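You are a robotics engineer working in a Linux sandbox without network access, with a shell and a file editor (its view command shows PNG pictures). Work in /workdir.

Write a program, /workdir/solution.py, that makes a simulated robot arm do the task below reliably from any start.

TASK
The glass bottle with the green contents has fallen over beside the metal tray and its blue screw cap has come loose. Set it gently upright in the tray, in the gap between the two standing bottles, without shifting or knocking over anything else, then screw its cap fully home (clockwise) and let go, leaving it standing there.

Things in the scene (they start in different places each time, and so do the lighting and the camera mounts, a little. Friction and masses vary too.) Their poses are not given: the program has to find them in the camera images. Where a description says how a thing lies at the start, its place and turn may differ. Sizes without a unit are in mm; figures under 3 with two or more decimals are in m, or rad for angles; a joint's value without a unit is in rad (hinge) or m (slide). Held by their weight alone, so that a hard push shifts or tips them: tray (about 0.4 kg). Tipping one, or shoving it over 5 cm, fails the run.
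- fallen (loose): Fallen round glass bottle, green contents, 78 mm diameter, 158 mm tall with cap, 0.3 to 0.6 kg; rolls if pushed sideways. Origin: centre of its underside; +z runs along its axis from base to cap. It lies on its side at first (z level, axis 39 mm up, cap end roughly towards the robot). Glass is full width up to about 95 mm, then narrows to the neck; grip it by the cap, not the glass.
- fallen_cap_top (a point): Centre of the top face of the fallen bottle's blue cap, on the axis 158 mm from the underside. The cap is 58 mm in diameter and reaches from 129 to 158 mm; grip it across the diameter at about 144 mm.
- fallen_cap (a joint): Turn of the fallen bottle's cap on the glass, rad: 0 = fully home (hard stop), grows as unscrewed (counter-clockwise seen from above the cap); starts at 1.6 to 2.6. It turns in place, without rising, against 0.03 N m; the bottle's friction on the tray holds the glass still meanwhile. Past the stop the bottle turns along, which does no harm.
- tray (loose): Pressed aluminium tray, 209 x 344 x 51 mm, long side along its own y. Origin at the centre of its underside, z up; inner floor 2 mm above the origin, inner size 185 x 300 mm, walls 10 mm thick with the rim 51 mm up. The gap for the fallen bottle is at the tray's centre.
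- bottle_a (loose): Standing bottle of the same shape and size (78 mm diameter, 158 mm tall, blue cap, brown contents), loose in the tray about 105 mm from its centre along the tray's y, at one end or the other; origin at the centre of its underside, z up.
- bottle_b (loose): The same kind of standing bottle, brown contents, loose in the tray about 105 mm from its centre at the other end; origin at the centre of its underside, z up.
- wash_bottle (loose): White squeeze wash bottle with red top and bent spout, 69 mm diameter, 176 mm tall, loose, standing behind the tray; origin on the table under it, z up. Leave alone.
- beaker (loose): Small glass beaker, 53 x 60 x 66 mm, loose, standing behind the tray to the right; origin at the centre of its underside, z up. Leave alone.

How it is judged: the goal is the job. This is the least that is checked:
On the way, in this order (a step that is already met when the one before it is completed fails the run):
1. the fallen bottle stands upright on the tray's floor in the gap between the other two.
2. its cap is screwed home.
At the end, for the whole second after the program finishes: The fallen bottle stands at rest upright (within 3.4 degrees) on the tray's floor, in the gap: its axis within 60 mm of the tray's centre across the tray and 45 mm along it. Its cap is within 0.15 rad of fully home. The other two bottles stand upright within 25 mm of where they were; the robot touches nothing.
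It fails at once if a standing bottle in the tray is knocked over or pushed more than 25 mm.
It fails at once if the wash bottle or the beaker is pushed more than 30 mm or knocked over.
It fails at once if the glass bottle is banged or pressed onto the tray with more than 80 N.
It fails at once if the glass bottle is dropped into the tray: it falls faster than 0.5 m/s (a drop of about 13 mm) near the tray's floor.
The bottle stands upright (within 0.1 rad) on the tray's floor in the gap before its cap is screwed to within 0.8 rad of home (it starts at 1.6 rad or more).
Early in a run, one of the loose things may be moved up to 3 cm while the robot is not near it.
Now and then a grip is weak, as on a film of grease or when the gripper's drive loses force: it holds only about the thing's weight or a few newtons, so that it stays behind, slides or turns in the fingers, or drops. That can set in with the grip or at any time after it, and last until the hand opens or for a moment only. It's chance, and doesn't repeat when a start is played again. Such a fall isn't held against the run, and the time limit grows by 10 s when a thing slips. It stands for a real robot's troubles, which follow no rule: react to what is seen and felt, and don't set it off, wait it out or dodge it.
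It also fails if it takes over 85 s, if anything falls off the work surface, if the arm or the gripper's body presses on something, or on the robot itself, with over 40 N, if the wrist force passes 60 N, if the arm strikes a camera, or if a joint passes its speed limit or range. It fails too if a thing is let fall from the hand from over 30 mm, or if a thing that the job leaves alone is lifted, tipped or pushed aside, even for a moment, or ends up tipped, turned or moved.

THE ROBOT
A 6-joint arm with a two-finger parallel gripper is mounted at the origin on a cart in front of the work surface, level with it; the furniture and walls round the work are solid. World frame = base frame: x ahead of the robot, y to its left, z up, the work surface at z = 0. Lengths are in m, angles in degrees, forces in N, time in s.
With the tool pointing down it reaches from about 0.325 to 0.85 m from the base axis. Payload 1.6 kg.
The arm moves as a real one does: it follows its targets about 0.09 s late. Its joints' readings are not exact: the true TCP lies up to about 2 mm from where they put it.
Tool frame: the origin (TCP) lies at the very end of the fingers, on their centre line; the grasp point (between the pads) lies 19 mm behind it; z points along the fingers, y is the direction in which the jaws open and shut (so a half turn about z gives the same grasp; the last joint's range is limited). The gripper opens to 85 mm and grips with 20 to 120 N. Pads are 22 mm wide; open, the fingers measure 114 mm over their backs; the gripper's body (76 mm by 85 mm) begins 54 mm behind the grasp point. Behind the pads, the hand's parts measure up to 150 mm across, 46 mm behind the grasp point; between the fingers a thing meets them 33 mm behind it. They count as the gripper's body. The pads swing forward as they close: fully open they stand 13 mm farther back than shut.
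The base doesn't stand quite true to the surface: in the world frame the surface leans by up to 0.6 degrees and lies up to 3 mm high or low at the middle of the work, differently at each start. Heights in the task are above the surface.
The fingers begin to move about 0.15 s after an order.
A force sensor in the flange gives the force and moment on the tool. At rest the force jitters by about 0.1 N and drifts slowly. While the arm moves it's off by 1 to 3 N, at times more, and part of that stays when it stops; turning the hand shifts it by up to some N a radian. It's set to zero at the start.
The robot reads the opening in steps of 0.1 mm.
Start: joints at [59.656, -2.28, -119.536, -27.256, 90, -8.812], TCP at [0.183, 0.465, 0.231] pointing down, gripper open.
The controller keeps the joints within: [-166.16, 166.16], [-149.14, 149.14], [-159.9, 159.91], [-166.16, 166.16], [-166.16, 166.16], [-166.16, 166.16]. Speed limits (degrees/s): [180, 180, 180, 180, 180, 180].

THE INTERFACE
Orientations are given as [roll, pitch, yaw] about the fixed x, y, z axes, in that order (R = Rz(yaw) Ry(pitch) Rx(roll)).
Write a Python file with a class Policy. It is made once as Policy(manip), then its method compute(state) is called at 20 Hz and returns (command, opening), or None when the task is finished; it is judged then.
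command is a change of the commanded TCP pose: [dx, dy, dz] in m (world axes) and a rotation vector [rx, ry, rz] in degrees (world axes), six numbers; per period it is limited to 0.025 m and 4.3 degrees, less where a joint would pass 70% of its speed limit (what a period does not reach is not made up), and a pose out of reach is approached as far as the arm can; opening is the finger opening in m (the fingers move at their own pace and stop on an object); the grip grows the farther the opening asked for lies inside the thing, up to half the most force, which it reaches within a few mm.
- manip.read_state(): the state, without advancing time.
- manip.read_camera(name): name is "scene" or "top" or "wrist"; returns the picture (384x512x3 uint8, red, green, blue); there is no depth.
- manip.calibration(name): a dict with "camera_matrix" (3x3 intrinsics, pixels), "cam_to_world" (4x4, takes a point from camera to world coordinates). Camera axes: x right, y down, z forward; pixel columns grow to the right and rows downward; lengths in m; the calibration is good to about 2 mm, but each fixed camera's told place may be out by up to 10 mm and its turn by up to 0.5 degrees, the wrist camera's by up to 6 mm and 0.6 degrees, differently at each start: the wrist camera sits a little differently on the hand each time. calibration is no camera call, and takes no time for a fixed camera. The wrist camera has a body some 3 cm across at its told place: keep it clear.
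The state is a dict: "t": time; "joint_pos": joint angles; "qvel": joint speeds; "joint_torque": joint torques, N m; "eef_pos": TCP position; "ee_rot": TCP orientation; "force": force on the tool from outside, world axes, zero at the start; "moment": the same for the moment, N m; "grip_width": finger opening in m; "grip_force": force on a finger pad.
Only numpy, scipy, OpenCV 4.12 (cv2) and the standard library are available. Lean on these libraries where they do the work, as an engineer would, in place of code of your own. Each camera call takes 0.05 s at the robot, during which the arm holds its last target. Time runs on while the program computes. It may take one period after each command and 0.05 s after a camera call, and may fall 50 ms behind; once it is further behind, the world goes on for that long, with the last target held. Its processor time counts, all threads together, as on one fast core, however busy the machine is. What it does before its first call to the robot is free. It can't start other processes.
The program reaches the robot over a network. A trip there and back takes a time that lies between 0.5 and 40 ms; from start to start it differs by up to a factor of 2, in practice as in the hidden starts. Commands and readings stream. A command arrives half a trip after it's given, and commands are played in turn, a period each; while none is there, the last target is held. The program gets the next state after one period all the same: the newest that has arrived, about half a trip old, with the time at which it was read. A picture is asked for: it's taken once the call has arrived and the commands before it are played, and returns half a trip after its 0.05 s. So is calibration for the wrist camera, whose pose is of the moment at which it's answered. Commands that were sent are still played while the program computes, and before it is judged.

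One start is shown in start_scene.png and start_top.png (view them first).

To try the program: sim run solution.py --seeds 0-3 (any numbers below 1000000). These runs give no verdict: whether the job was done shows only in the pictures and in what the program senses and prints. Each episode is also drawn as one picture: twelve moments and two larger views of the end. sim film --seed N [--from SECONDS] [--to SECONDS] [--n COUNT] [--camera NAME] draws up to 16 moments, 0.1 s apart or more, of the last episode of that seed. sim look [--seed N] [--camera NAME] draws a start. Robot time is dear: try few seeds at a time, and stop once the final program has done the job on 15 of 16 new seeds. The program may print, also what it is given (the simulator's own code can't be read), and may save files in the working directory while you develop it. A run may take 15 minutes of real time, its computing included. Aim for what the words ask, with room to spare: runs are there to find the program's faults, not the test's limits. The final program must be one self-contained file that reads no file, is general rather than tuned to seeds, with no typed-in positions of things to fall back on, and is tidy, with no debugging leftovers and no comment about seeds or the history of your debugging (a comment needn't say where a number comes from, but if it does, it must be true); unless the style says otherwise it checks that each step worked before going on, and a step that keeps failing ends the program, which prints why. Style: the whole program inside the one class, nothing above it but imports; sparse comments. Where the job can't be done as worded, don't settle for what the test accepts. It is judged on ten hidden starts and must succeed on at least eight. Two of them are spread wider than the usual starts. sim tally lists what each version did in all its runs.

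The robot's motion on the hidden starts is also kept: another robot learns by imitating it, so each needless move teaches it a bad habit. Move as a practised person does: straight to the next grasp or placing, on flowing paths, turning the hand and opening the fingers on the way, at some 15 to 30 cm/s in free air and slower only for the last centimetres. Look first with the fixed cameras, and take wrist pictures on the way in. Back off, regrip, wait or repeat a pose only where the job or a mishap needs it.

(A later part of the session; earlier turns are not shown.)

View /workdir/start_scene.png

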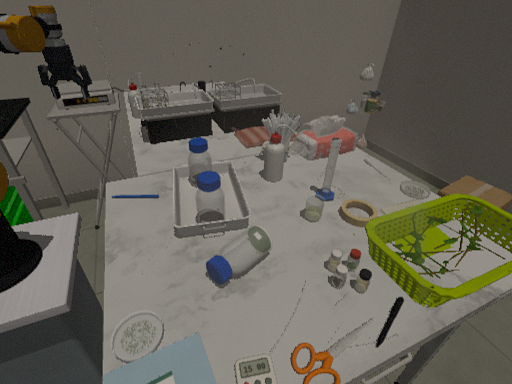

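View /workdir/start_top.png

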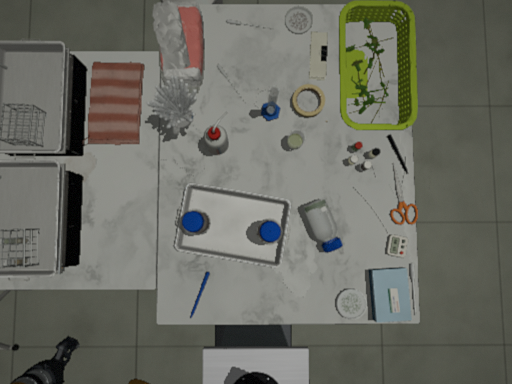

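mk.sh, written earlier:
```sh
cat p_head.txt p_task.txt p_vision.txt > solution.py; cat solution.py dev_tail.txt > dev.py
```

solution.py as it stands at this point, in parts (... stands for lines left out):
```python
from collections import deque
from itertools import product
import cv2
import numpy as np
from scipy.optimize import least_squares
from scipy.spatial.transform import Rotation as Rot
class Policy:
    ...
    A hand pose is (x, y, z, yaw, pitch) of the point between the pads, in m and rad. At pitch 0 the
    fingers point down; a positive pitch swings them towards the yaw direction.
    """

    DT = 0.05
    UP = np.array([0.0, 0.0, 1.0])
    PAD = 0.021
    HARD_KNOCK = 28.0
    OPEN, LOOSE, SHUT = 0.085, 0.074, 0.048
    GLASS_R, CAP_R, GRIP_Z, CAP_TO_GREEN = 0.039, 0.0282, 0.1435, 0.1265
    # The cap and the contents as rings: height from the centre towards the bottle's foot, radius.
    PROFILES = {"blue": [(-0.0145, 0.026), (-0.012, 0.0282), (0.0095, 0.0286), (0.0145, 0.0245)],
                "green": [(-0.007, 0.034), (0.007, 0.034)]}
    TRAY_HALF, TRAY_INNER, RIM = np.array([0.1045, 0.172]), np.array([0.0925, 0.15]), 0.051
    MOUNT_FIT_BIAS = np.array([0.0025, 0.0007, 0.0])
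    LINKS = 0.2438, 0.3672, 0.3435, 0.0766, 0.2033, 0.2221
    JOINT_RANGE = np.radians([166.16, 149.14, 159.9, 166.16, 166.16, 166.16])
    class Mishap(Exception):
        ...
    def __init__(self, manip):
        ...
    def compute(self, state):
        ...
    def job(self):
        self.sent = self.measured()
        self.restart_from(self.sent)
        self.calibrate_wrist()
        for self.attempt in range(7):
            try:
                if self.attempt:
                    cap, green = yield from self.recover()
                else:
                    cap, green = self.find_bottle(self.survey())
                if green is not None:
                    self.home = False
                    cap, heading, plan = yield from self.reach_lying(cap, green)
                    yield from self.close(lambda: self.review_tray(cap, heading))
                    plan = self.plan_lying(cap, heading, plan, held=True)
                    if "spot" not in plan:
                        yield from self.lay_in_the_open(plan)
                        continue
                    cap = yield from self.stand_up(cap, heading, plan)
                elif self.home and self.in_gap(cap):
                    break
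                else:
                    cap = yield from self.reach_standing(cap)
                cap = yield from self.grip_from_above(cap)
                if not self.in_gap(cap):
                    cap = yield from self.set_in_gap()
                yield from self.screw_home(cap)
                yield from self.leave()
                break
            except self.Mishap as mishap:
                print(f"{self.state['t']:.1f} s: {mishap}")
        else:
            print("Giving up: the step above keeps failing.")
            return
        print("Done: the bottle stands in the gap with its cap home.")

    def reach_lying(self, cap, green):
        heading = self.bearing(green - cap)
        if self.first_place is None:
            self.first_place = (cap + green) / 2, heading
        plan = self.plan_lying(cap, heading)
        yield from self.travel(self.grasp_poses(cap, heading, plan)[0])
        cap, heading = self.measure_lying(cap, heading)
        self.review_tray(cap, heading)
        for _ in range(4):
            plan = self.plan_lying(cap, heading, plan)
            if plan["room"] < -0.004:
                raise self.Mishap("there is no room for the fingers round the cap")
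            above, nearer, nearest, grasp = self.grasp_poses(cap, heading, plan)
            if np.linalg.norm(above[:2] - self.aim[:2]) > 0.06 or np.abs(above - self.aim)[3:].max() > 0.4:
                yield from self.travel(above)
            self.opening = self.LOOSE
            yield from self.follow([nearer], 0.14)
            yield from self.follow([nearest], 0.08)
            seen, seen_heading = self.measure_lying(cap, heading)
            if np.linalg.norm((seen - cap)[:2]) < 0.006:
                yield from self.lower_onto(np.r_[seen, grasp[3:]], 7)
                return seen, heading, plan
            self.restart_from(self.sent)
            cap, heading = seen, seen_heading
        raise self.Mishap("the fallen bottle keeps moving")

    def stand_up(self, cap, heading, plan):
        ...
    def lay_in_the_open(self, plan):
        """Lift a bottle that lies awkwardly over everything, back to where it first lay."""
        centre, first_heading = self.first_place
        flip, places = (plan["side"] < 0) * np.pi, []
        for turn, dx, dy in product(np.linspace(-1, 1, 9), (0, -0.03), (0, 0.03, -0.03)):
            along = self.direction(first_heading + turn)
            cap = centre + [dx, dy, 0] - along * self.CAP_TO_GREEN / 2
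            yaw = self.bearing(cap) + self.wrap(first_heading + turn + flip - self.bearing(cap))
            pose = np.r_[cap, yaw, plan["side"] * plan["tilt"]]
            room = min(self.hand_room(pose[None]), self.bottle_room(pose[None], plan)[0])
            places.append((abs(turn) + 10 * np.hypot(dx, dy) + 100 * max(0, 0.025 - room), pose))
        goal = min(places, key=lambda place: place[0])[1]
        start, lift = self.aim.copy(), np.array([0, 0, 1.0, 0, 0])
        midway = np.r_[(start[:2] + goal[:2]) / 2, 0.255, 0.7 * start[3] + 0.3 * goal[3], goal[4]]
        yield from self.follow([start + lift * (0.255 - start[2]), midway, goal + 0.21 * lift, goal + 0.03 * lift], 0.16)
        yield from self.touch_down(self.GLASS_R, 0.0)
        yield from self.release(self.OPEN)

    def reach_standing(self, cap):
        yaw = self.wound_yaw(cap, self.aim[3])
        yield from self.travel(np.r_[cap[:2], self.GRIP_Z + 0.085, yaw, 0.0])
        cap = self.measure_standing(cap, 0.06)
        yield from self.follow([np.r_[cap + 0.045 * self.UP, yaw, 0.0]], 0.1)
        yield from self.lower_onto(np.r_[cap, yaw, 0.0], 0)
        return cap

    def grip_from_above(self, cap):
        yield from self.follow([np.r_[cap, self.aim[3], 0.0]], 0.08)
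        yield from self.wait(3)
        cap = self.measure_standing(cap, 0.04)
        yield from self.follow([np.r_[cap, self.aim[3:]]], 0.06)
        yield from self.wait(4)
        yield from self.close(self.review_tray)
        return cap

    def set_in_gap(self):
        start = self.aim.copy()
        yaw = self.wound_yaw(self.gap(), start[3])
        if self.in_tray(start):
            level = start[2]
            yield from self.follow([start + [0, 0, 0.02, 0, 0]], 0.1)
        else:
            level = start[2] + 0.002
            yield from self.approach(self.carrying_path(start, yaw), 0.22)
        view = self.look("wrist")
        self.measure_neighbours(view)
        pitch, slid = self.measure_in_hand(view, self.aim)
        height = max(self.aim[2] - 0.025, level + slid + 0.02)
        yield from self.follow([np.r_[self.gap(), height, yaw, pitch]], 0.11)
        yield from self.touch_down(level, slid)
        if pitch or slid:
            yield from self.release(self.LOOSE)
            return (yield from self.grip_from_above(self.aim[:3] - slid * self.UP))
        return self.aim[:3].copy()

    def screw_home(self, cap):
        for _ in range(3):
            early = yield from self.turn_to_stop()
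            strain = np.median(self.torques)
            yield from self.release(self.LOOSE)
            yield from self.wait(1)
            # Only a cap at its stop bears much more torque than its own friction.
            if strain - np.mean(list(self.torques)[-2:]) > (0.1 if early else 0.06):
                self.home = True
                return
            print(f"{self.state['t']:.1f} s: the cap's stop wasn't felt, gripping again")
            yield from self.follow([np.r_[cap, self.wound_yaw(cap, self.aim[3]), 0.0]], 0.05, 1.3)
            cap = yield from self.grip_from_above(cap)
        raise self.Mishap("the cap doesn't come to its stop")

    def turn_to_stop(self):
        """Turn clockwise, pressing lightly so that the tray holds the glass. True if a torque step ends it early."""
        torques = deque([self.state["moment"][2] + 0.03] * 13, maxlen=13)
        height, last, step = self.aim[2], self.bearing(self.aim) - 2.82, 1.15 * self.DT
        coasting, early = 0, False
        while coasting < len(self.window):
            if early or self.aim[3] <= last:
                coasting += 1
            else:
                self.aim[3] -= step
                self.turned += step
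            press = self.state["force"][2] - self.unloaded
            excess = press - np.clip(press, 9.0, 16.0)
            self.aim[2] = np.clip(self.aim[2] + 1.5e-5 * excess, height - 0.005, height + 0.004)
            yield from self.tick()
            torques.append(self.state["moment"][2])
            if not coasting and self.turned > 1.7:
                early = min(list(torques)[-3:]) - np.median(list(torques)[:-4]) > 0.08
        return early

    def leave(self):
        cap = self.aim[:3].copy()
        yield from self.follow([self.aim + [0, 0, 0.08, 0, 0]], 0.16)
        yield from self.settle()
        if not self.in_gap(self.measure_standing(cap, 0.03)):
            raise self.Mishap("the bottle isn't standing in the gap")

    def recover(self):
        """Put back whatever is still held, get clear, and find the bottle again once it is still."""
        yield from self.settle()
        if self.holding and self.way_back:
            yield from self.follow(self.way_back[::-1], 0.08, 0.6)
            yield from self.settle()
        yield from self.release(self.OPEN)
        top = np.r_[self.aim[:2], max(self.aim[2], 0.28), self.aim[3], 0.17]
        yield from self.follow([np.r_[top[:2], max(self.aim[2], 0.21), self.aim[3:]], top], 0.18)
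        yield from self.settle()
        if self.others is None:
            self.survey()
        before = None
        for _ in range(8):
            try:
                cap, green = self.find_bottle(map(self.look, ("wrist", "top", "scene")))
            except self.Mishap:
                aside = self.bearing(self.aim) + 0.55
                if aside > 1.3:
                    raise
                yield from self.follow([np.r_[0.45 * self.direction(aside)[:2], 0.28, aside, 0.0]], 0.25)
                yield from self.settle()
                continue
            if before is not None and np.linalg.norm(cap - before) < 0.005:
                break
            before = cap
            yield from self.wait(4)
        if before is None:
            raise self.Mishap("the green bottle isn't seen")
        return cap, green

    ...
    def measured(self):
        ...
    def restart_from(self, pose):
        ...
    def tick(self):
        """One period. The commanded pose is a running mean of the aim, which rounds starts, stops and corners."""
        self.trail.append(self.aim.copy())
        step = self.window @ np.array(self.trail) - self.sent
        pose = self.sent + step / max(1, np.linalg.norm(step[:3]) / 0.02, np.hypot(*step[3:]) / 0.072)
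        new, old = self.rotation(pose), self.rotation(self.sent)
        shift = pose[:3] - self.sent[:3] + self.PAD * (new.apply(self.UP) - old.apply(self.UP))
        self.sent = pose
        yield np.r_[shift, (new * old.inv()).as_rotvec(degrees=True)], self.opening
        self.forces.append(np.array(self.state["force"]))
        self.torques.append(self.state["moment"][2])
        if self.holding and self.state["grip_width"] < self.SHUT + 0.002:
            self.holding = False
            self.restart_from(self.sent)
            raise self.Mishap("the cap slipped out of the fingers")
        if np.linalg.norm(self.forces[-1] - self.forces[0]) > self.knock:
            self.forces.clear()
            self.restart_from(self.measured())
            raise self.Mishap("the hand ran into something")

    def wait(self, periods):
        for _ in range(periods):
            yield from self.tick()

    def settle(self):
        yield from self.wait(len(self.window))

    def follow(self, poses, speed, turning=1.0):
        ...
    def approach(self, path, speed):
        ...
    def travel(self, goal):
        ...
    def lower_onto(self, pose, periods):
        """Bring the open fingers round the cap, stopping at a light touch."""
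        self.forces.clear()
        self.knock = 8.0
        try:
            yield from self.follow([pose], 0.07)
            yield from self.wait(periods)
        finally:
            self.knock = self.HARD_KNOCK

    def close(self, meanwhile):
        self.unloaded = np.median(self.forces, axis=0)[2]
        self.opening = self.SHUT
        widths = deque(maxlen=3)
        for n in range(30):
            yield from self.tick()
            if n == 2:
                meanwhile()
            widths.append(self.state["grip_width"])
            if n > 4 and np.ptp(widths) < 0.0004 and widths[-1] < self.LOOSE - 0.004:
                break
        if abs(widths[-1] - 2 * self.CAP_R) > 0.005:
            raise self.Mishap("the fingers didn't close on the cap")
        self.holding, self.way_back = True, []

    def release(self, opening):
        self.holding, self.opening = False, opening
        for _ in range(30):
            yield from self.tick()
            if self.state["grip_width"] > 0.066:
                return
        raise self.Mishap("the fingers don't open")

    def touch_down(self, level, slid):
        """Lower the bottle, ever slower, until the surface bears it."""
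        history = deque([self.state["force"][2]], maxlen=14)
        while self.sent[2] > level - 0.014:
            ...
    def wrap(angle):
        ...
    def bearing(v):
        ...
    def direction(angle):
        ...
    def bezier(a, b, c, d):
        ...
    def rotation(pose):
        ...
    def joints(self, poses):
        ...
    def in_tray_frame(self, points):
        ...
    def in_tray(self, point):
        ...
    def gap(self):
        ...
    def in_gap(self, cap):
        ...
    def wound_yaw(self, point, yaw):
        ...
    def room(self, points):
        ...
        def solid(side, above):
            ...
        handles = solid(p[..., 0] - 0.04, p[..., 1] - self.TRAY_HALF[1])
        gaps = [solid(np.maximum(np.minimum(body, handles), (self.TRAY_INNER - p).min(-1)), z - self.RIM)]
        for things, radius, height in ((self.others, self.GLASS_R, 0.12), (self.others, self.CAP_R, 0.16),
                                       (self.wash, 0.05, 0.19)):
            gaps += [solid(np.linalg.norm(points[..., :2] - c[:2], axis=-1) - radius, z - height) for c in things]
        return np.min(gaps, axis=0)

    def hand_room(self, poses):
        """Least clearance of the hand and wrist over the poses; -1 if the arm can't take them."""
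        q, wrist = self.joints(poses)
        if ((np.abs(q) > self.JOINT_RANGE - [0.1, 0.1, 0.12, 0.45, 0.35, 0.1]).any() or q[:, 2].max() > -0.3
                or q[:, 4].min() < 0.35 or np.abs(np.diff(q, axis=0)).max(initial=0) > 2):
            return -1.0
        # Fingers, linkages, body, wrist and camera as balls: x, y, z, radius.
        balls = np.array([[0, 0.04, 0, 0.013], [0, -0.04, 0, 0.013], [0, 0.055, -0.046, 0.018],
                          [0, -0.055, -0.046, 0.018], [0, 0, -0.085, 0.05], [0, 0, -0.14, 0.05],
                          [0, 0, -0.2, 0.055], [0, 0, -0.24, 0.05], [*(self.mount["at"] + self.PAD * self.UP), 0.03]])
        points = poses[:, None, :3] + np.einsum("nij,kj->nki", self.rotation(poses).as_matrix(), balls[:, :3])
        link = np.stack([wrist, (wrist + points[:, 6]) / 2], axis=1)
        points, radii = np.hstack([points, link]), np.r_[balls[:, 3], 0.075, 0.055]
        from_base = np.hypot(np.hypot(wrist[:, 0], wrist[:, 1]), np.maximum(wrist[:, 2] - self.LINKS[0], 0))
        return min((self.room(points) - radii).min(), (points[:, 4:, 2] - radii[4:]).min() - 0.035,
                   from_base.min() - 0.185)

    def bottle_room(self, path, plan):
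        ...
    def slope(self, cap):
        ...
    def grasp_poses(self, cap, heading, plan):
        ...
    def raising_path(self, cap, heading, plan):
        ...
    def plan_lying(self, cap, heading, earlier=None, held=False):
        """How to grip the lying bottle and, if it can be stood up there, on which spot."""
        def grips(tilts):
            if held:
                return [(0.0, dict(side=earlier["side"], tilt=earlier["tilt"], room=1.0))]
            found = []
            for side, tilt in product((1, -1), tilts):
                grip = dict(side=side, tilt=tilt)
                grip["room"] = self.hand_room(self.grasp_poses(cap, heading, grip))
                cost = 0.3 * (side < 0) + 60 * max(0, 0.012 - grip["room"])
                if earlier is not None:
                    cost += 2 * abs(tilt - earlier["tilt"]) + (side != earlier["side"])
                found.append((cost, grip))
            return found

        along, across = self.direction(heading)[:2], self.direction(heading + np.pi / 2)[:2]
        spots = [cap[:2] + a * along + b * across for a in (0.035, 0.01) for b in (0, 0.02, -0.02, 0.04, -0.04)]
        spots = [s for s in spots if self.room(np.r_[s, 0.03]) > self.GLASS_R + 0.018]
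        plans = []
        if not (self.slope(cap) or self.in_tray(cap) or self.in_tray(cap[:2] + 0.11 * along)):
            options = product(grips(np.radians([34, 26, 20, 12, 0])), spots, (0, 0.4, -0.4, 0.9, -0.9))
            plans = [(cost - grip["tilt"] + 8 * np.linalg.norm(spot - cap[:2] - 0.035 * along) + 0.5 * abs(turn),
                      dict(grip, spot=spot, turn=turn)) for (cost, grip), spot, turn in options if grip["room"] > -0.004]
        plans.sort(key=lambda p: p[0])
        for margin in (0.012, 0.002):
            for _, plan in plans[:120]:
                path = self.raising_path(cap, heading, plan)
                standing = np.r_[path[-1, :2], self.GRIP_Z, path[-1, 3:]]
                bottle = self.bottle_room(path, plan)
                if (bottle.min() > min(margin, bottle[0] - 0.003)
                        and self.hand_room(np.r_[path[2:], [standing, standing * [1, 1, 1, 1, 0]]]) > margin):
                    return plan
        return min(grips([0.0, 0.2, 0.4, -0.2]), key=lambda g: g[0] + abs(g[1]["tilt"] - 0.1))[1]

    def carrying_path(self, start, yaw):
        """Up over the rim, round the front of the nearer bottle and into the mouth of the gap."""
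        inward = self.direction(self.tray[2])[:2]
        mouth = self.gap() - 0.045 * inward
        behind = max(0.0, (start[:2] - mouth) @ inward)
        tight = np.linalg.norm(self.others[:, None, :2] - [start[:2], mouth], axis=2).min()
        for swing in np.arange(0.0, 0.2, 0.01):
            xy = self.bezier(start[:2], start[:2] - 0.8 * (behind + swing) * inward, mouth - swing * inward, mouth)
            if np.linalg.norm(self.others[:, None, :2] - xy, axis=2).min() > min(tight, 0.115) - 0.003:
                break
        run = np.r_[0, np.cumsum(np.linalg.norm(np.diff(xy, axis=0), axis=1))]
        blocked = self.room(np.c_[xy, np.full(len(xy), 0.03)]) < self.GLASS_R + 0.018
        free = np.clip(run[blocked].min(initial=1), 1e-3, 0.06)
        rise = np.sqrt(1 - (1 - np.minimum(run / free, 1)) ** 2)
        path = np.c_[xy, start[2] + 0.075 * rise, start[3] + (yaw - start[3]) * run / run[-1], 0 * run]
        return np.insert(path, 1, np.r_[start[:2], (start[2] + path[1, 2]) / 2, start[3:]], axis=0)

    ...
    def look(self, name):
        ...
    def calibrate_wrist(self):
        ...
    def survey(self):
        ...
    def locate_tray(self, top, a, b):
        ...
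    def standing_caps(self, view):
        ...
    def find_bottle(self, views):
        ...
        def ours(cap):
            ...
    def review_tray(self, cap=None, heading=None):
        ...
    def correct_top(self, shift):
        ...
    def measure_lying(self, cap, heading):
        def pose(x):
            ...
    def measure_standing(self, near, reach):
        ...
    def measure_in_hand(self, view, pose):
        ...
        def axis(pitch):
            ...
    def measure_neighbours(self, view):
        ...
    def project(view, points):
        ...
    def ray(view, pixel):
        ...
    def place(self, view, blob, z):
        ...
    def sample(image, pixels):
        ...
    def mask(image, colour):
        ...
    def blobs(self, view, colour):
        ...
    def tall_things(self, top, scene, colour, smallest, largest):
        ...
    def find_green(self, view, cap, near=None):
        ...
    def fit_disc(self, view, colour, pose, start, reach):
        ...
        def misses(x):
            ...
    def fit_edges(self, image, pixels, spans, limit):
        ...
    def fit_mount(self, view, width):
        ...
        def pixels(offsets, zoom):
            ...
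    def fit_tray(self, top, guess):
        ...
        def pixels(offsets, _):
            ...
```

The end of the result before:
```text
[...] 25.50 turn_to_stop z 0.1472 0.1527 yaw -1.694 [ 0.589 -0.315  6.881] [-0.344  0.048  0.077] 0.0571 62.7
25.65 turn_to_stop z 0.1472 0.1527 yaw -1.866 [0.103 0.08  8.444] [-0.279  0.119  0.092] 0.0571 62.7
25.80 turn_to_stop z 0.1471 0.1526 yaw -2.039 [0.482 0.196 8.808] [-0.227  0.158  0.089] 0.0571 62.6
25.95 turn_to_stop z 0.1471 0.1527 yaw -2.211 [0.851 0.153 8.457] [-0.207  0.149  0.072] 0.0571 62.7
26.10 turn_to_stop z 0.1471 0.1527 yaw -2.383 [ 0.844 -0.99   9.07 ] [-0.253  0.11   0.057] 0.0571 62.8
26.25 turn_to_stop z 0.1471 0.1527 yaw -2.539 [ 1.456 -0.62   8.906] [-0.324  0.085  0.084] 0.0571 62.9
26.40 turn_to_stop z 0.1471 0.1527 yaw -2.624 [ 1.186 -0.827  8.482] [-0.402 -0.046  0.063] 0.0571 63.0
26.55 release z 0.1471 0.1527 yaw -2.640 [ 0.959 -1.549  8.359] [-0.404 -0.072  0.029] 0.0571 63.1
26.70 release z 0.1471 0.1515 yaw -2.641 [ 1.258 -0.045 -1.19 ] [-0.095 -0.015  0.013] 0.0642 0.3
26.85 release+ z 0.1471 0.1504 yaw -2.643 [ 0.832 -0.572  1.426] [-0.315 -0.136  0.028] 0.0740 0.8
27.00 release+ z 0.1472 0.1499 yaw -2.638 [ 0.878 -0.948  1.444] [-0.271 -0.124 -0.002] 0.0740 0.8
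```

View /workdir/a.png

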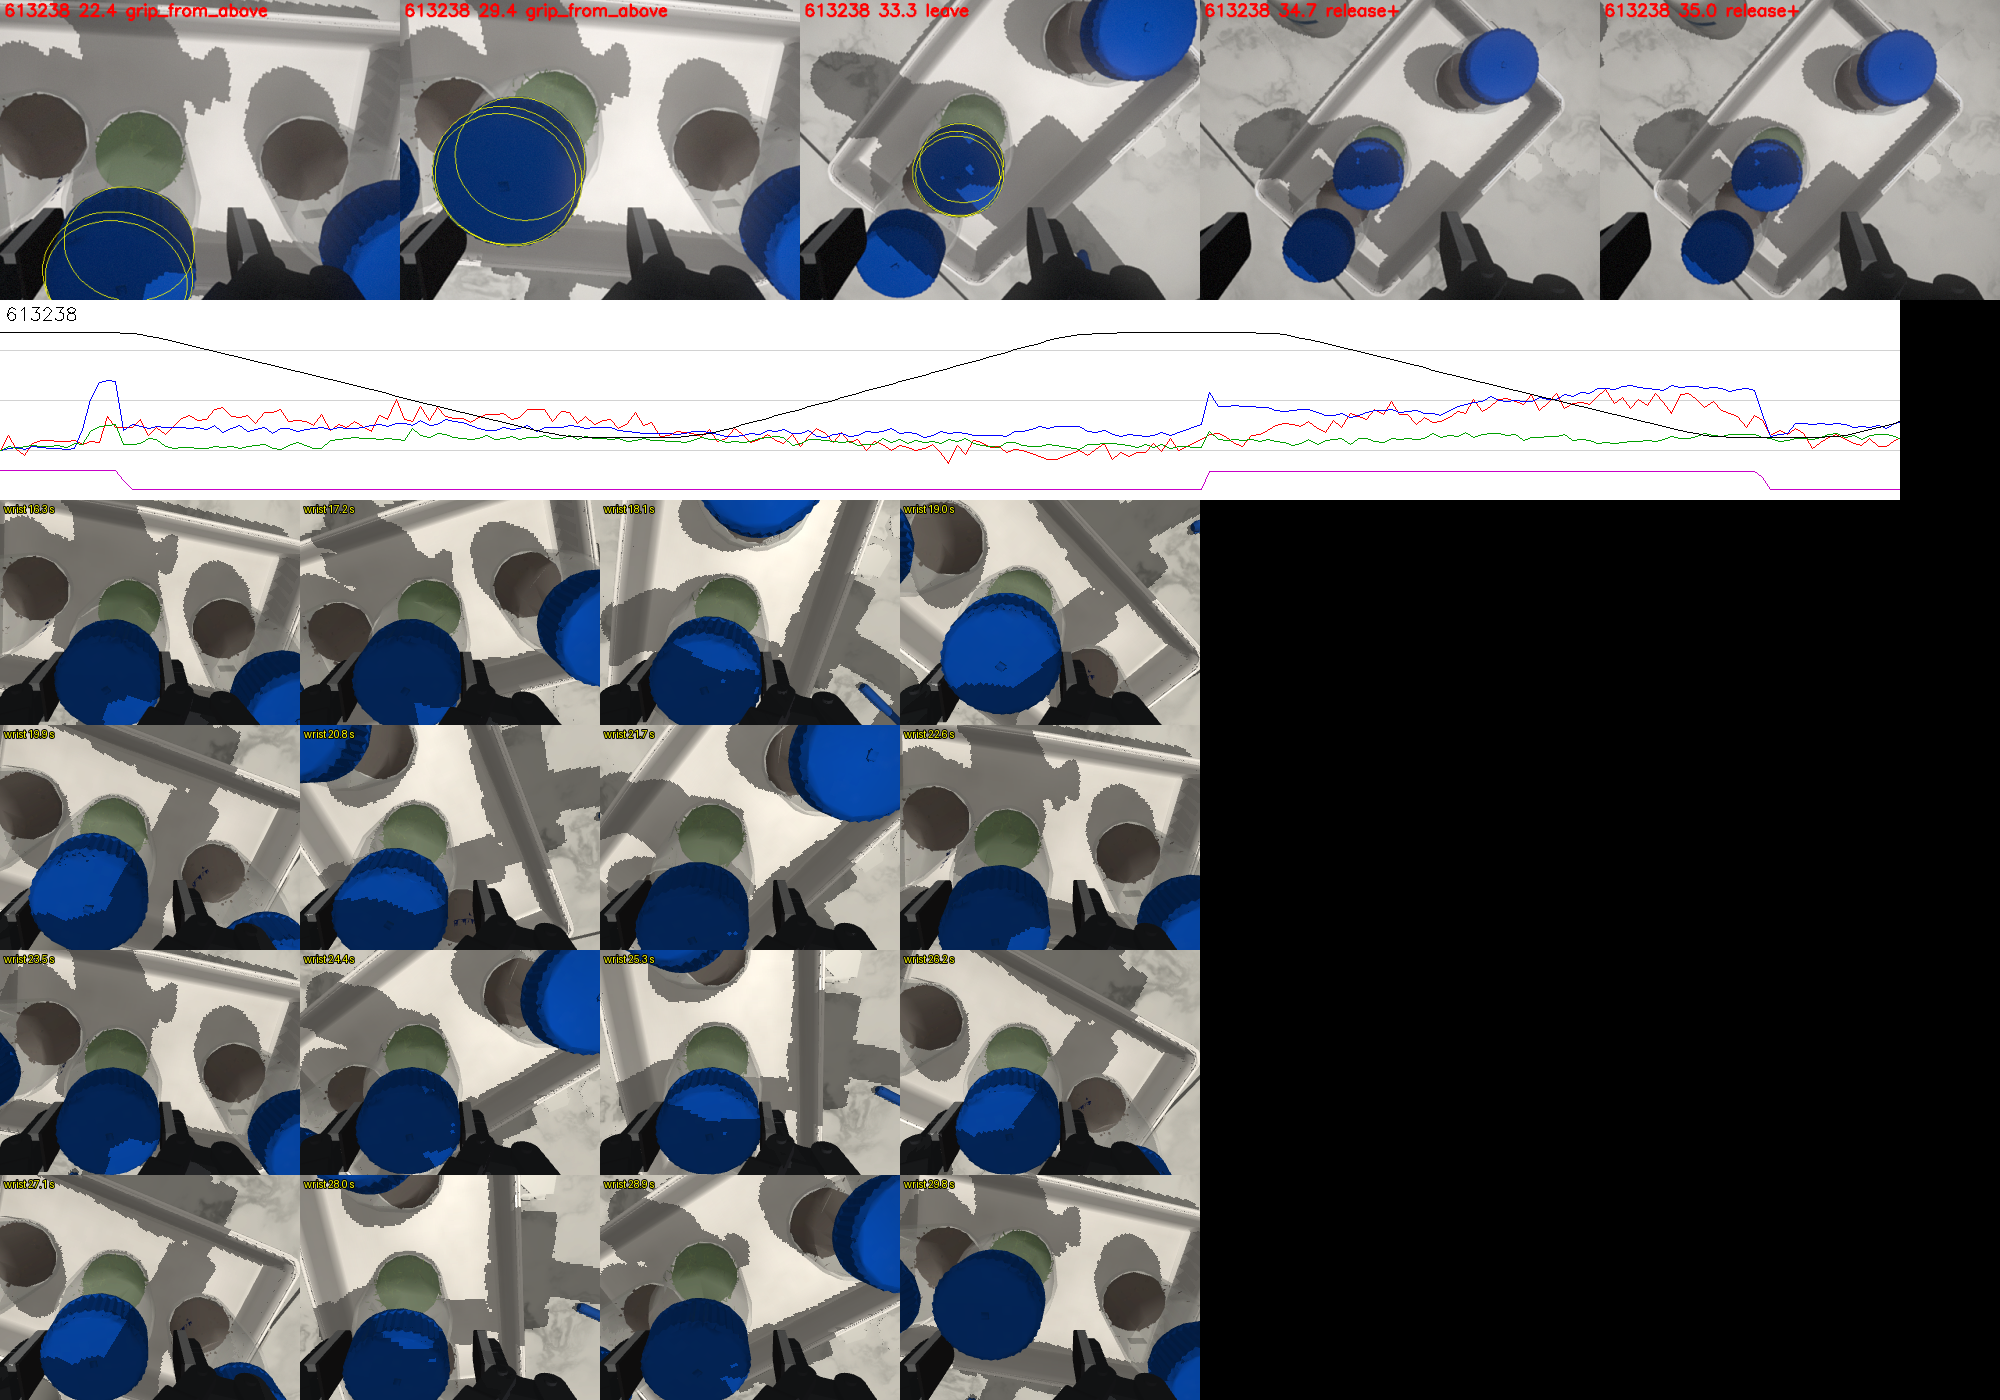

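```bash
cd /workdir; python3 - <<'E'
s=open('solution.py').read()
def rep(a,b,new):
    global s
    i=s.index(a);j=s.index(b,i);s=s[:i]+new+s[j:]
def sub(a,b):
    global s
    assert a in s,a
    s=s.replace(a,b)
rep("    def reach_standing","    def grip_from_above",'''    def reach_standing(self, cap):
        def cost(yaw):
            poses = np.array([np.r_[cap + h * self.UP, yaw, 0.0] for h in (0.03, 0.015, 0.0)])
            return abs(yaw - self.aim[3]) + 300 * max(0, 0.014 - self.hand_room(poses, 0.135))

        yaw = min(self.bearing(cap) + np.linspace(0.15, 2.2, 11), key=cost)
        yield from self.travel(np.r_[cap[:2], self.GRIP_Z + 0.085, yaw, 0.0])
        cap = self.measure_standing(cap, 0.06)
        self.opening = self.LOOSE
        yield from self.follow([np.r_[cap + 0.045 * self.UP, yaw, 0.0]], 0.1)
        yield from self.lower_onto(np.r_[cap, yaw, 0.0], 4)
        return cap

''')
sub('''        yield from self.close(self.review_tray)
        return cap
''','''        yield from self.close(self.review_tray)
''')
sub('''                cap = yield from self.grip_from_above(cap)
                if not self.in_gap(cap):
                    cap = yield from self.set_in_gap()
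                yield from self.screw_home(cap)
''','''                yield from self.grip_from_above(cap)
                if not self.in_gap(self.aim):
                    yield from self.set_in_gap()
                yield from self.screw_home()
''')
sub('''            return (yield from self.grip_from_above(self.aim[:3] - slid * self.UP))
        return self.aim[:3].copy()
''','''            yield from self.grip_from_above(self.aim[:3] - slid * self.UP)
''')
rep("    def screw_home","    def turn_to_stop",'''    def screw_home(self):
        early = yield from self.turn_to_stop()
        strain = np.median(self.torques)
        yield from self.release(self.LOOSE)
        yield from self.wait(1)
        # Only a cap at its stop bears much more torque than its own friction.
        if strain - np.mean(list(self.torques)[-2:]) < (0.1 if early else 0.06):
            raise self.Mishap("the cap's stop wasn't felt")
        self.home = True

''')
sub('''            yield from self.tick()
            torques.append(self.state["moment"][2])
''','''            yield from self.tick()
            if self.state["grip_force"] < self.FIRM:
                self.holding = False
                self.restart_from(self.sent)
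                raise self.Mishap("the grip went weak on the cap")
            torques.append(self.state["moment"][2])
''')
sub("    HARD_KNOCK = 28.0\n","    HARD_KNOCK, FIRM = 28.0, 20.0\n")
sub('''        yield from self.settle()
        if self.holding and self.way_back:
''','''        self.knock = np.inf
        yield from self.settle()
        self.knock = self.HARD_KNOCK
        if self.holding and self.way_back:
''')
sub("            self.forces.clear()\n            self.restart_from(self.measured())","            self.restart_from(self.measured())")
rep("    def close(self","    def release",'''    def close(self, meanwhile):
        self.unloaded = np.median(self.forces, axis=0)[2]
        for _ in range(2):
            self.opening = self.SHUT
            widths = deque(maxlen=3)
            for n in range(30):
                yield from self.tick()
                if n == 2:
                    meanwhile()
                widths.append(self.state["grip_width"])
                if n > 4 and np.ptp(widths) < 0.0004 and widths[-1] < self.LOOSE - 0.004:
                    break
            if abs(widths[-1] - 2 * self.CAP_R) > 0.005:
                raise self.Mishap("the fingers didn't close on the cap")
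            if self.state["grip_force"] > self.FIRM:
                self.holding, self.way_back = True, []
                return
            print(f"{self.state['t']:.1f} s: the grip is weak, gripping again")
            yield from self.release(self.LOOSE)
        raise self.Mishap("the grip stays weak")

''')
sub('''    def hand_room(self, poses):
        """Least clearance of the hand and wrist over the poses; -1 if the arm can't take them."""''','''    def hand_room(self, poses, from_base=0.185):
        """Least clearance of the hand and wrist over the poses; -1 if the arm can't take them."""''')
sub("[0.1, 0.1, 0.12, 0.45, 0.35, 0.1]","[0.1, 0.1, 0.03, 0.45, 0.35, 0.1]")
sub("        from_base = np.hypot(np.hypot(","        to_base = np.hypot(np.hypot(")
sub("from_base.min() - 0.185)","to_base.min() - from_base)")
sub("def grips(tilts):","def grips(tilts, from_base):")
sub('''grip["room"] = self.hand_room(self.grasp_poses(cap, heading, grip))''','''grip["room"] = self.hand_room(self.grasp_poses(cap, heading, grip), from_base)''')
sub("grips(np.radians([34, 26, 20, 12, 0]))","grips(np.radians([34, 26, 20, 12, 0]), 0.185)")
sub("grips([0.0, 0.2, 0.4, -0.2])","grips([0.0, 0.2, 0.4, -0.2], 0.14)")
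sub('''        plan = self.plan_lying(cap, heading)
''','''        plan = self.plan_lying(cap, heading)
        if plan["room"] == -1:
            raise self.Mishap("the fallen bottle's cap is out of reach")
''')
sub('''            pose = np.r_[cap, yaw, plan["side"] * plan["tilt"]]
''','''            pose = np.r_[cap, yaw, plan["side"] * plan["tilt"]]
''')
sub("start[2] + 0.075 * rise","start[2] + 0.072 * rise")
open('solution.py','w').write(s)
E
sh mk.sh;  cat dev.py inj_tail.txt > inj.py; sim run inj.py --seeds 14,20 | tee o.txt
```

```text
seed 14: ran (27.94 s, 0.06 s of it while the program computed)
  peaks (forces smoothed over 0.04 s; joint_speed as a share of its limit): {'wrist_N': 15.11, 'joint_speed': 0.51}
  printed:
    16.8 s: the grip went weak on the cap
    Done: the bottle stands in the gap with its cap home.
    tag 613238
    8.18   measure_in_hand (np.float64(-1.117010721276371), np.float64(0.0)) err [-0.0028 -0.0096] cpu 0.004
    14.01   measure_in_hand (np.float64(0.0), np.float64(0.0)) err [-0.     -0.0107] cpu 0.012
    16.51 INJ (2, 'screw', 'light', 9) [0.5657 0.1136 0.147  0.3498 0.0091]
    16.81 recover [0.5652 0.112  0.1417 0.2272 0.    ]
seed 20: ran (48.37 s, 0.11 s of it while the program computed)
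  peaks (forces smoothed over 0.04 s; joint_speed as a share of its limit): {'wrist_N': 12.06, 'joint_speed': 0.41}
  printed:
    13.9 s: the cap slipped out of the fingers
    Done: the bottle stands in the gap with its cap home.
    tag 514013
    8.61   measure_in_hand (np.float64(-0.9773843811168245), np.float64(0.0)) err [-0.0024  0.0148] cpu 0.012
    13.56 INJ (2, 'rim0', 'drop', 0) [ 0.4822 -0.1248  0.22    0.4425  0.0054]
    13.91 recover [ 0.5139 -0.0305  0.2174  0.4432  0.    ]
    19.98 lay_in_the_open [ 0.3137 -0.0616  0.039   0.0268 -0.2   ]
    25.98 recover [ 0.4525 -0.3142  0.0398  0.4273 -0.2   ]
    34.08   measure_in_hand (np.float64(-0.9773843811168245), 0.0) err [-0.0024  0.0148] cpu 0.011
    39.83   measure_in_hand (np.float64(0.0), np.float64(0.0)) err [-0.0011  0.0084] cpu 0.008
seed 14 drawn, picture: /workdir/pics/film_91_14.png
seed 20 drawn, picture: /workdir/pics/film_91_20.png
2 run
```

```bash
cd /workdir; python3 - <<'E'
s=open('solution.py').read()
def sub(a,b):
    global s
    assert a in s,a
    s=s.replace(a,b)
sub("early = yield from self.turn_to_stop()","yield from self.turn_to_stop()")
sub("< (0.1 if early else 0.06):","< 0.09:")
sub("so that the tray holds the glass. True if a torque step ends it early.","so that the tray holds the glass, until the torque steps up.")
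sub("        return early\n","")
s=s.replace("coasting, early =","coasting, stopped =").replace("if early or","if stopped or").replace("early = min(","stopped = min(")
open('solution.py','w').write(s)
E
sh mk.sh; sed -n 1,330p solution.py; awk 'length>120{print FILENAME": "FNR}' solution.py
```

```bash
cd /workdir; cat > stat.py <<'E'
import pickle,sys,numpy as np
from solution import Policy
np.set_printoptions(precision=1,suppress=True,linewidth=200)
P=Policy.__new__(Policy)
for tag in sys.argv[1:]:
    log,pics,text=pickle.load(open('d/r%s.pkl'%tag,'rb'))
    ph=[l['phase'] for l in log]
    k=[i for i in range(1,len(log)) if ph[i-1]=='turn_to_stop' and ph[i]!='turn_to_stop'];k0=[i for i in range(1,len(log)) if ph[i-1]!='turn_to_stop' and ph[i]=='turn_to_stop']
    if not k: print(tag,'no turn');continue
    k=k[-1];Mz=np.array([l['moment'][2] for l in log])
    held=[l['grip_force'] for l in log if l['phase'] in('stand_up','set_in_gap','touch_down','turn_to_stop')]
    pre=[l['grip_force'] for l in log if l['phase'] in('reach_lying',)]
    print(tag,'turn %.2f'%(log[k0[-1]]['meas'][3]-log[k+3]['meas'][3]),'drop %.3f'%(np.median(Mz[k-4:k])-Mz[k+6:k+9].mean()),'minheld %.0f'%min(held),'touch %.1f'%max(pre),'q6 %.0f'%max(abs(l['joint_pos'][5]) for l in log),'q3 %.0f'%min(l['joint_pos'][2] for l in log),'T %.1f'%log[-1]['t'])
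E
mv stat.py st_.py; sim run dev.py --seeds 100-107 | grep -v drawn | tee o.txt | cut -c1-130; python3 st_.py $(grep tag o.txt | awk '{print $2}')
```

```text
from collections import deque
from itertools import product

import cv2
import numpy as np
from scipy.optimize import least_squares
from scipy.spatial.transform import Rotation as Rot


class Policy:
    """Stand the bottle up where it lies, regrip it from above, set it in the gap, screw the cap home.

    A hand pose is (x, y, z, yaw, pitch) of the point between the pads, in m and rad. At pitch 0 the
    fingers point down; a positive pitch swings them towards the yaw direction.
    """

    DT = 0.05
    UP = np.array([0.0, 0.0, 1.0])
    PAD = 0.021
    HARD_KNOCK, FIRM = 28.0, 20.0
    OPEN, LOOSE, SHUT = 0.085, 0.074, 0.048
    GLASS_R, CAP_R, GRIP_Z, CAP_TO_GREEN = 0.039, 0.0282, 0.1435, 0.1265
    # The cap and the contents as rings: height from the centre towards the bottle's foot, radius.
    PROFILES = {"blue": [(-0.0145, 0.026), (-0.012, 0.0282), (0.0095, 0.0286), (0.0145, 0.0245)],
                "green": [(-0.007, 0.034), (0.007, 0.034)]}
    TRAY_HALF, TRAY_INNER, RIM = np.array([0.1045, 0.172]), np.array([0.0925, 0.15]), 0.051
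    MOUNT_FIT_BIAS = np.array([0.0025, 0.0007, 0.0])
    LINKS = 0.2438, 0.3672, 0.3435, 0.0766, 0.2033, 0.2221
    JOINT_RANGE = np.radians([166.16, 149.14, 159.9, 166.16, 166.16, 166.16])

    class Mishap(Exception):
        pass

    def __init__(self, manip):
        self.manip = manip
        self.steps = self.job()
        self.opening = self.OPEN
        self.holding = False
        self.home = False
        self.turned = 0.0
        self.knock = self.HARD_KNOCK
        self.way_back = []
        self.forces, self.torques = deque(maxlen=6), deque(maxlen=4)
        self.window = np.hanning(11)[1:-1] / np.hanning(11).sum()
        self.sent = self.mount = self.others = None
        self.top_error = np.zeros(3)
        self.first_place = None
        self.attempt = 0

    def compute(self, state):
        self.state = state
        return next(self.steps, None)

    # ------------------------------------------------------------------ the job

    def job(self):
        self.sent = self.measured()
        self.restart_from(self.sent)
        self.calibrate_wrist()
        for self.attempt in range(7):
            try:
                if self.attempt:
                    cap, green = yield from self.recover()
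                else:
                    cap, green = self.find_bottle(self.survey())
                if green is not None:
                    self.home = False
                    cap, heading, plan = yield from self.reach_lying(cap, green)
                    yield from self.close(lambda: self.review_tray(cap, heading))
                    plan = self.plan_lying(cap, heading, plan, held=True)
                    if "spot" not in plan:
                        yield from self.lay_in_the_open(plan)
                        continue
                    cap = yield from self.stand_up(cap, heading, plan)
                elif self.home and self.in_gap(cap):
                    break
                else:
                    cap = yield from self.reach_standing(cap)
                yield from self.grip_from_above(cap)
                if not self.in_gap(self.aim):
                    yield from self.set_in_gap()
                yield from self.screw_home()
                yield from self.leave()
                break
            except self.Mishap as mishap:
                print(f"{self.state['t']:.1f} s: {mishap}")
        else:
            print("Giving up: the step above keeps failing.")
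            return
        print("Done: the bottle stands in the gap with its cap home.")

    def reach_lying(self, cap, green):
        heading = self.bearing(green - cap)
        if self.first_place is None:
            self.first_place = (cap + green) / 2, heading
        plan = self.plan_lying(cap, heading)
        if plan["room"] == -1:
            raise self.Mishap("the fallen bottle's cap is out of reach")
        yield from self.travel(self.grasp_poses(cap, heading, plan)[0])
        cap, heading = self.measure_lying(cap, heading)
        self.review_tray(cap, heading)
        for _ in range(4):
            plan = self.plan_lying(cap, heading, plan)
            if plan["room"] < -0.004:
                raise self.Mishap("there is no room for the fingers round the cap")
            above, nearer, nearest, grasp = self.grasp_poses(cap, heading, plan)
            if np.linalg.norm(above[:2] - self.aim[:2]) > 0.06 or np.abs(above - self.aim)[3:].max() > 0.4:
                yield from self.travel(above)
            self.opening = self.LOOSE
            yield from self.follow([nearer], 0.14)
            yield from self.follow([nearest], 0.08)
            seen, seen_heading = self.measure_lying(cap, heading)
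            if np.linalg.norm((seen - cap)[:2]) < 0.006:
                yield from self.lower_onto(np.r_[seen, grasp[3:]], 7)
                return seen, heading, plan
            self.restart_from(self.sent)
            cap, heading = seen, seen_heading
        raise self.Mishap("the fallen bottle keeps moving")

    def stand_up(self, cap, heading, plan):
        yield from self.follow(self.raising_path(cap, heading, plan), 0.16, 0.85)
        pitch, slid = self.measure_in_hand(self.look("wrist"), self.aim)
        if pitch != self.aim[4]:
            height = max(self.aim[2], self.GRIP_Z + slid + 0.012)
            yield from self.follow([np.r_[self.aim[:2], height, self.aim[3], pitch]], 0.1)
        yield from self.touch_down(self.GRIP_Z, slid)
        yield from self.release(self.OPEN)
        return self.aim[:3] - slid * self.UP

    def lay_in_the_open(self, plan):
        """Lift a bottle that lies awkwardly over everything, back to where it first lay."""
        centre, first_heading = self.first_place
        flip, places = (plan["side"] < 0) * np.pi, []
        for turn, dx, dy in product(np.linspace(-1, 1, 9), (0, -0.03), (0, 0.03, -0.03)):
            along = self.direction(first_heading + turn)
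            cap = centre + [dx, dy, 0] - along * self.CAP_TO_GREEN / 2
            yaw = self.bearing(cap) + self.wrap(first_heading + turn + flip - self.bearing(cap))
            pose = np.r_[cap, yaw, plan["side"] * plan["tilt"]]
            room = min(self.hand_room(pose[None]), self.bottle_room(pose[None], plan)[0])
            places.append((abs(turn) + 10 * np.hypot(dx, dy) + 100 * max(0, 0.025 - room), pose))
        goal = min(places, key=lambda place: place[0])[1]
        start, lift = self.aim.copy(), np.array([0, 0, 1.0, 0, 0])
        midway = np.r_[(start[:2] + goal[:2]) / 2, 0.255, 0.7 * start[3] + 0.3 * goal[3], goal[4]]
        yield from self.follow([start + lift * (0.255 - start[2]), midway, goal + 0.21 * lift, goal + 0.03 * lift], 0.16)
        yield from self.touch_down(self.GLASS_R, 0.0)
        yield from self.release(self.OPEN)

    def reach_standing(self, cap):
        def cost(yaw):
            poses = np.array([np.r_[cap + h * self.UP, yaw, 0.0] for h in (0.03, 0.015, 0.0)])
            return abs(yaw - self.aim[3]) + 300 * max(0, 0.014 - self.hand_room(poses, 0.135))

        yaw = min(self.bearing(cap) + np.linspace(0.15, 2.2, 11), key=cost)
        yield from self.travel(np.r_[cap[:2], self.GRIP_Z + 0.085, yaw, 0.0])
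        cap = self.measure_standing(cap, 0.06)
        self.opening = self.LOOSE
        yield from self.follow([np.r_[cap + 0.045 * self.UP, yaw, 0.0]], 0.1)
        yield from self.lower_onto(np.r_[cap, yaw, 0.0], 4)
        return cap

    def grip_from_above(self, cap):
        yield from self.follow([np.r_[cap, self.aim[3], 0.0]], 0.08)
        yield from self.wait(3)
        cap = self.measure_standing(cap, 0.04)
        yield from self.follow([np.r_[cap, self.aim[3:]]], 0.06)
        yield from self.wait(4)
        yield from self.close(self.review_tray)

    def set_in_gap(self):
        start = self.aim.copy()
        yaw = self.wound_yaw(self.gap(), start[3])
        if self.in_tray(start):
            level = start[2]
            yield from self.follow([start + [0, 0, 0.02, 0, 0]], 0.1)
        else:
            level = start[2] + 0.002
            yield from self.approach(self.carrying_path(start, yaw), 0.22)
        view = self.look("wrist")
        self.measure_neighbours(view)
        pitch, slid = self.measure_in_hand(view, self.aim)
        height = max(self.aim[2] - 0.025, level + slid + 0.02)
        yield from self.follow([np.r_[self.gap(), height, yaw, pitch]], 0.11)
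        yield from self.touch_down(level, slid)
        if pitch or slid:
            yield from self.release(self.LOOSE)
            yield from self.grip_from_above(self.aim[:3] - slid * self.UP)

    def screw_home(self):
        yield from self.turn_to_stop()
        strain = np.median(self.torques)
        yield from self.release(self.LOOSE)
        yield from self.wait(1)
        # Only a cap at its stop bears much more torque than its own friction.
        if strain - np.mean(list(self.torques)[-2:]) < 0.09:
            raise self.Mishap("the cap's stop wasn't felt")
        self.home = True

    def turn_to_stop(self):
        """Turn clockwise, pressing lightly so that the tray holds the glass, until the torque steps up."""
        torques = deque([self.state["moment"][2] + 0.03] * 13, maxlen=13)
        height, last, step = self.aim[2], self.bearing(self.aim) - 2.82, 1.15 * self.DT
        coasting, stopped = 0, False
        while coasting < len(self.window):
            if stopped or self.aim[3] <= last:
                coasting += 1
            else:
                self.aim[3] -= step
                self.turned += step
            press = self.state["force"][2] - self.unloaded
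            excess = press - np.clip(press, 9.0, 16.0)
            self.aim[2] = np.clip(self.aim[2] + 1.5e-5 * excess, height - 0.005, height + 0.004)
            yield from self.tick()
            if self.state["grip_force"] < self.FIRM:
                self.holding = False
                self.restart_from(self.sent)
                raise self.Mishap("the grip went weak on the cap")
            torques.append(self.state["moment"][2])
            if not coasting and self.turned > 1.7:
                stopped = min(list(torques)[-3:]) - np.median(list(torques)[:-4]) > 0.08

    def leave(self):
        cap = self.aim[:3].copy()
        yield from self.follow([self.aim + [0, 0, 0.08, 0, 0]], 0.16)
        yield from self.settle()
        if not self.in_gap(self.measure_standing(cap, 0.03)):
            raise self.Mishap("the bottle isn't standing in the gap")

    def recover(self):
        """Put back whatever is still held, get clear, and find the bottle again once it is still."""
        self.knock = np.inf
        yield from self.settle()
        self.knock = self.HARD_KNOCK
        if self.holding and self.way_back:
            yield from self.follow(self.way_back[::-1], 0.08, 0.6)
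            yield from self.settle()
        yield from self.release(self.OPEN)
        top = np.r_[self.aim[:2], max(self.aim[2], 0.28), self.aim[3], 0.17]
        yield from self.follow([np.r_[top[:2], max(self.aim[2], 0.21), self.aim[3:]], top], 0.18)
        yield from self.settle()
        if self.others is None:
            self.survey()
        before = None
        for _ in range(8):
            try:
                cap, green = self.find_bottle(map(self.look, ("wrist", "top", "scene")))
            except self.Mishap:
                aside = self.bearing(self.aim) + 0.55
                if aside > 1.3:
                    raise
                yield from self.follow([np.r_[0.45 * self.direction(aside)[:2], 0.28, aside, 0.0]], 0.25)
                yield from self.settle()
                continue
            if before is not None and np.linalg.norm(cap - before) < 0.005:
                break
            before = cap
            yield from self.wait(4)
        if before is None:
            raise self.Mishap("the green bottle isn't seen")
        return cap, green

    # ------------------------------------------------------------------ moving

    def measured(self):
        x, y, z = Rot.from_euler("xyz", self.state["ee_rot"], degrees=True).as_matrix().T
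        near = 0.0 if self.sent is None else self.sent[3]
        yaw = near + self.wrap(self.bearing(y) + np.pi / 2 - near)
        return np.r_[self.state["eef_pos"] - self.PAD * z, yaw, np.arctan2(x[2], -z[2])]

    def restart_from(self, pose):
        self.aim = pose.copy()
        self.trail = deque([pose.copy()] * len(self.window), maxlen=len(self.window))

    def tick(self):
        """One period. The commanded pose is a running mean of the aim, which rounds starts, stops and corners."""
        self.trail.append(self.aim.copy())
        step = self.window @ np.array(self.trail) - self.sent
        pose = self.sent + step / max(1, np.linalg.norm(step[:3]) / 0.02, np.hypot(*step[3:]) / 0.072)
        new, old = self.rotation(pose), self.rotation(self.sent)
        shift = pose[:3] - self.sent[:3] + self.PAD * (new.apply(self.UP) - old.apply(self.UP))
        self.sent = pose
        yield np.r_[shift, (new * old.inv()).as_rotvec(degrees=True)], self.opening
        self.forces.append(np.array(self.state["force"]))
        self.torques.append(self.state["moment"][2])
        if self.holding and self.state["grip_width"] < self.SHUT + 0.002:
            self.holding = False
            self.restart_from(self.sent)
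            raise self.Mishap("the cap slipped out of the fingers")
        if np.linalg.norm(self.forces[-1] - self.forces[0]) > self.knock:
            self.restart_from(self.measured())
            raise self.Mishap("the hand ran into something")

    def wait(self, periods):
        for _ in range(periods):
            yield from self.tick()

    def settle(self):
        yield from self.wait(len(self.window))

    def follow(self, poses, speed, turning=1.0):
        path = np.vstack([self.aim, *poses])
        step = np.diff(path, axis=0)
        swing = np.abs(self.wrap(np.diff(self.joints(path)[0], axis=0))).max(1)
        spans = np.max([np.linalg.norm(step[:, :3], axis=1) / speed, np.hypot(*step[:, 3:].T) / turning,
                        swing / 1.6], axis=0)
        times = np.r_[0, np.cumsum(spans + 1e-6)]
        for t in np.linspace(0, times[-1], int(np.ceil(times[-1] / self.DT)) + 1)[1:]:
            self.aim = np.array([np.interp(t, times, column) for column in path.T])
            self.way_back.append(self.sent)
            yield from self.tick()

    def approach(self, path, speed):
        """Follow a path, slowing near its end for a picture."""
        slow = np.linalg.norm(path[:, :3] - path[-1, :3], axis=1) < 0.035
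        cut = len(path) - np.argmin(np.r_[slow[::-1], False])
        if cut:
            yield from self.follow(path[:cut], speed)
        yield from self.follow(path[cut:], 0.09)

    def travel(self, goal):
        """Swing round the base, over the bottles, and come down on the goal, turning the hand on the way."""
        a, d = (np.r_[np.hypot(*p[:2]), self.bearing(p), p[2:]] for p in (self.aim, goal))
        wanted = min(0.04, self.hand_room(np.array([self.aim])), self.hand_room(np.array([goal]))) - 0.004
        for height in max(a[2], d[2]) + np.arange(0, 0.13, 0.02):
            b, c = a + (d - a) * [0.4, 0.4, 0, 0.4, 0.1], d - (d - a) * [0, 0, 0, 0, 0.1]
            b[2] = c[2] = height
            path = self.bezier(a, b, c, d)
            path[:, :2] = path[:, :1] * np.c_[np.cos(path[:, 1]), np.sin(path[:, 1])]
            if self.hand_room(path) > wanted and self.hand_room(path[:-8]) > 1.5 * wanted - 0.02:
                break
        yield from self.approach(path, 0.29)
solution.py: 144
solution.py: 523
```

```text
seed 100: ran (22.38 s, 0.07 s of it while the program computed)
  peaks (forces smoothed over 0.04 s; joint_speed as a share of its limit): {'wrist_N': 14.65, 'joint_speed': 0.5}
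  printed:
    Done: the bottle stands in the gap with its cap home.
    tag 330465
    8.64   measure_in_hand (np.float64(-1.117010721276371), 0.0) err [0. 0.] cpu 0.013
    14.38   measure_in_hand (np.float64(0.0), 0.0) err [0.0018 0.0159] cpu 0.012
seed 101: ran (22.5 s, 0.07 s of it while the program computed)
  peaks (forces smoothed over 0.04 s; joint_speed as a share of its limit): {'wrist_N': 9.77, 'joint_speed': 0.51}
  printed:
    Done: the bottle stands in the gap with its cap home.
    tag 179587
    8.47   measure_in_hand (np.float64(-1.117010721276371), np.float64(0.0)) err [-0.0032  0.0025] cpu 0.011
    14.74   measure_in_hand (np.float64(0.0), np.float64(0.0)) err [-0.0029  0.001 ] cpu 0.012
seed 102: ran (23.04 s, 0.07 s of it while the program computed)
  peaks (forces smoothed over 0.04 s; joint_speed as a share of its limit): {'wrist_N': 15.17, 'joint_speed': 0.35}
  printed:
    Done: the bottle stands in the gap with its cap home.
    tag 397876
    8.44   measure_in_hand (np.float64(-0.9773843811168245), 0.0) err [-0.014  -0.0065] cpu 0.012
    14.62   measure_in_hand (np.float64(0.0), 0.0) err [-0.0112 -0.0041] cpu 0.008
seed 103: ran (21.96 s, 0.07 s of it while the program computed)
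  peaks (forces smoothed over 0.04 s; joint_speed as a share of its limit): {'wrist_N': 11.66, 'joint_speed': 0.51}
  printed:
    Done: the bottle stands in the gap with its cap home.
    tag 538404
    8.22   measure_in_hand (np.float64(-1.361356816555577), np.float64(0.0)) err [-0.0049 -0.0177] cpu 0.007
    14.38   measure_in_hand (np.float64(0.0), np.float64(0.0)) err [-0.0035 -0.0152] cpu 0.012
seed 104: ran (22.92 s, 0.07 s of it while the program computed)
  peaks (forces smoothed over 0.04 s; joint_speed as a share of its limit): {'wrist_N': 25.76, 'joint_speed': 0.51}
  printed:
    Done: the bottle stands in the gap with its cap home.
    tag 735427
    8.68   measure_in_hand (np.float64(-1.117010721276371), 0.0) err [ 0.0059 -0.0058] cpu 0.015
    15.33   measure_in_hand (np.float64(0.0), 0.0) err [ 0.0077 -0.0033] cpu 0.012
seed 105: ran (22.18 s, 0.07 s of it while the program computed)
  peaks (forces smoothed over 0.04 s; joint_speed as a share of its limit): {'wrist_N': 18.24, 'joint_speed': 0.51}
  printed:
    Done: the bottle stands in the gap with its cap home.
    tag 178388
    8.34   measure_in_hand (np.float64(-1.2217304763960306), 0.0) err [-0.0098 -0.0129] cpu 0.007
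    14.18   measure_in_hand (np.float64(0.0), np.float64(0.0)) err [-0.0117 -0.0141] cpu 0.012
seed 106: ran (22.06 s, 0.05 s of it while the program computed)
  peaks (forces smoothed over 0.04 s; joint_speed as a share of its limit): {'wrist_N': 14.63, 'joint_speed': 0.51}
  printed:
    Done: the bottle stands in the gap with its cap home.
    tag 390641
    8.17   measure_in_hand (np.float64(-1.2217304763960306), np.float64(0.0)) err [0.0004 0.0025] cpu 0.009
    14.20   measure_in_hand (np.float64(0.0), np.float64(0.0)) err [0.0013 0.0076] cpu 0.012
seed 107: ran (22.72 s, 0.06 s of it while the program computed)
  peaks (forces smoothed over 0.04 s; joint_speed as a share of its limit): {'wrist_N': 14.24, 'joint_speed': 0.51}
  printed:
    Done: the bottle stands in the gap with its cap home.
    tag 645380
    8.59   measure_in_hand (np.float64(-1.117010721276371), np.float64(0.0)) err [-0.0013  0.0111] cpu 0.007
    14.88   measure_in_hand (np.float64(0.0), np.float64(0.0)) err [-0.0022  0.008 ] cpu 0.012
8 run
330465 turn 2.70 drop 0.218 minheld 62 touch 0.0 q6 141 q3 -151 T 21.0
179587 turn 2.53 drop 0.184 minheld 63 touch 0.0 q6 129 q3 -137 T 21.1
397876 turn 3.45 drop 0.178 minheld 63 touch 0.0 q6 158 q3 -130 T 21.7
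538404 turn 2.47 drop 0.151 minheld 64 touch 0.0 q6 127 q3 -151 T 20.6
735427 turn 2.47 drop 0.273 minheld 63 touch 0.0 q6 125 q3 -137 T 21.5
178388 turn 2.70 drop 0.170 minheld 62 touch 0.0 q6 138 q3 -149 T 20.8
390641 turn 2.76 drop 0.249 minheld 63 touch 0.0 q6 142 q3 -148 T 20.6
645380 turn 2.47 drop 0.178 minheld 62 touch 0.0 q6 125 q3 -140 T 21.3
```

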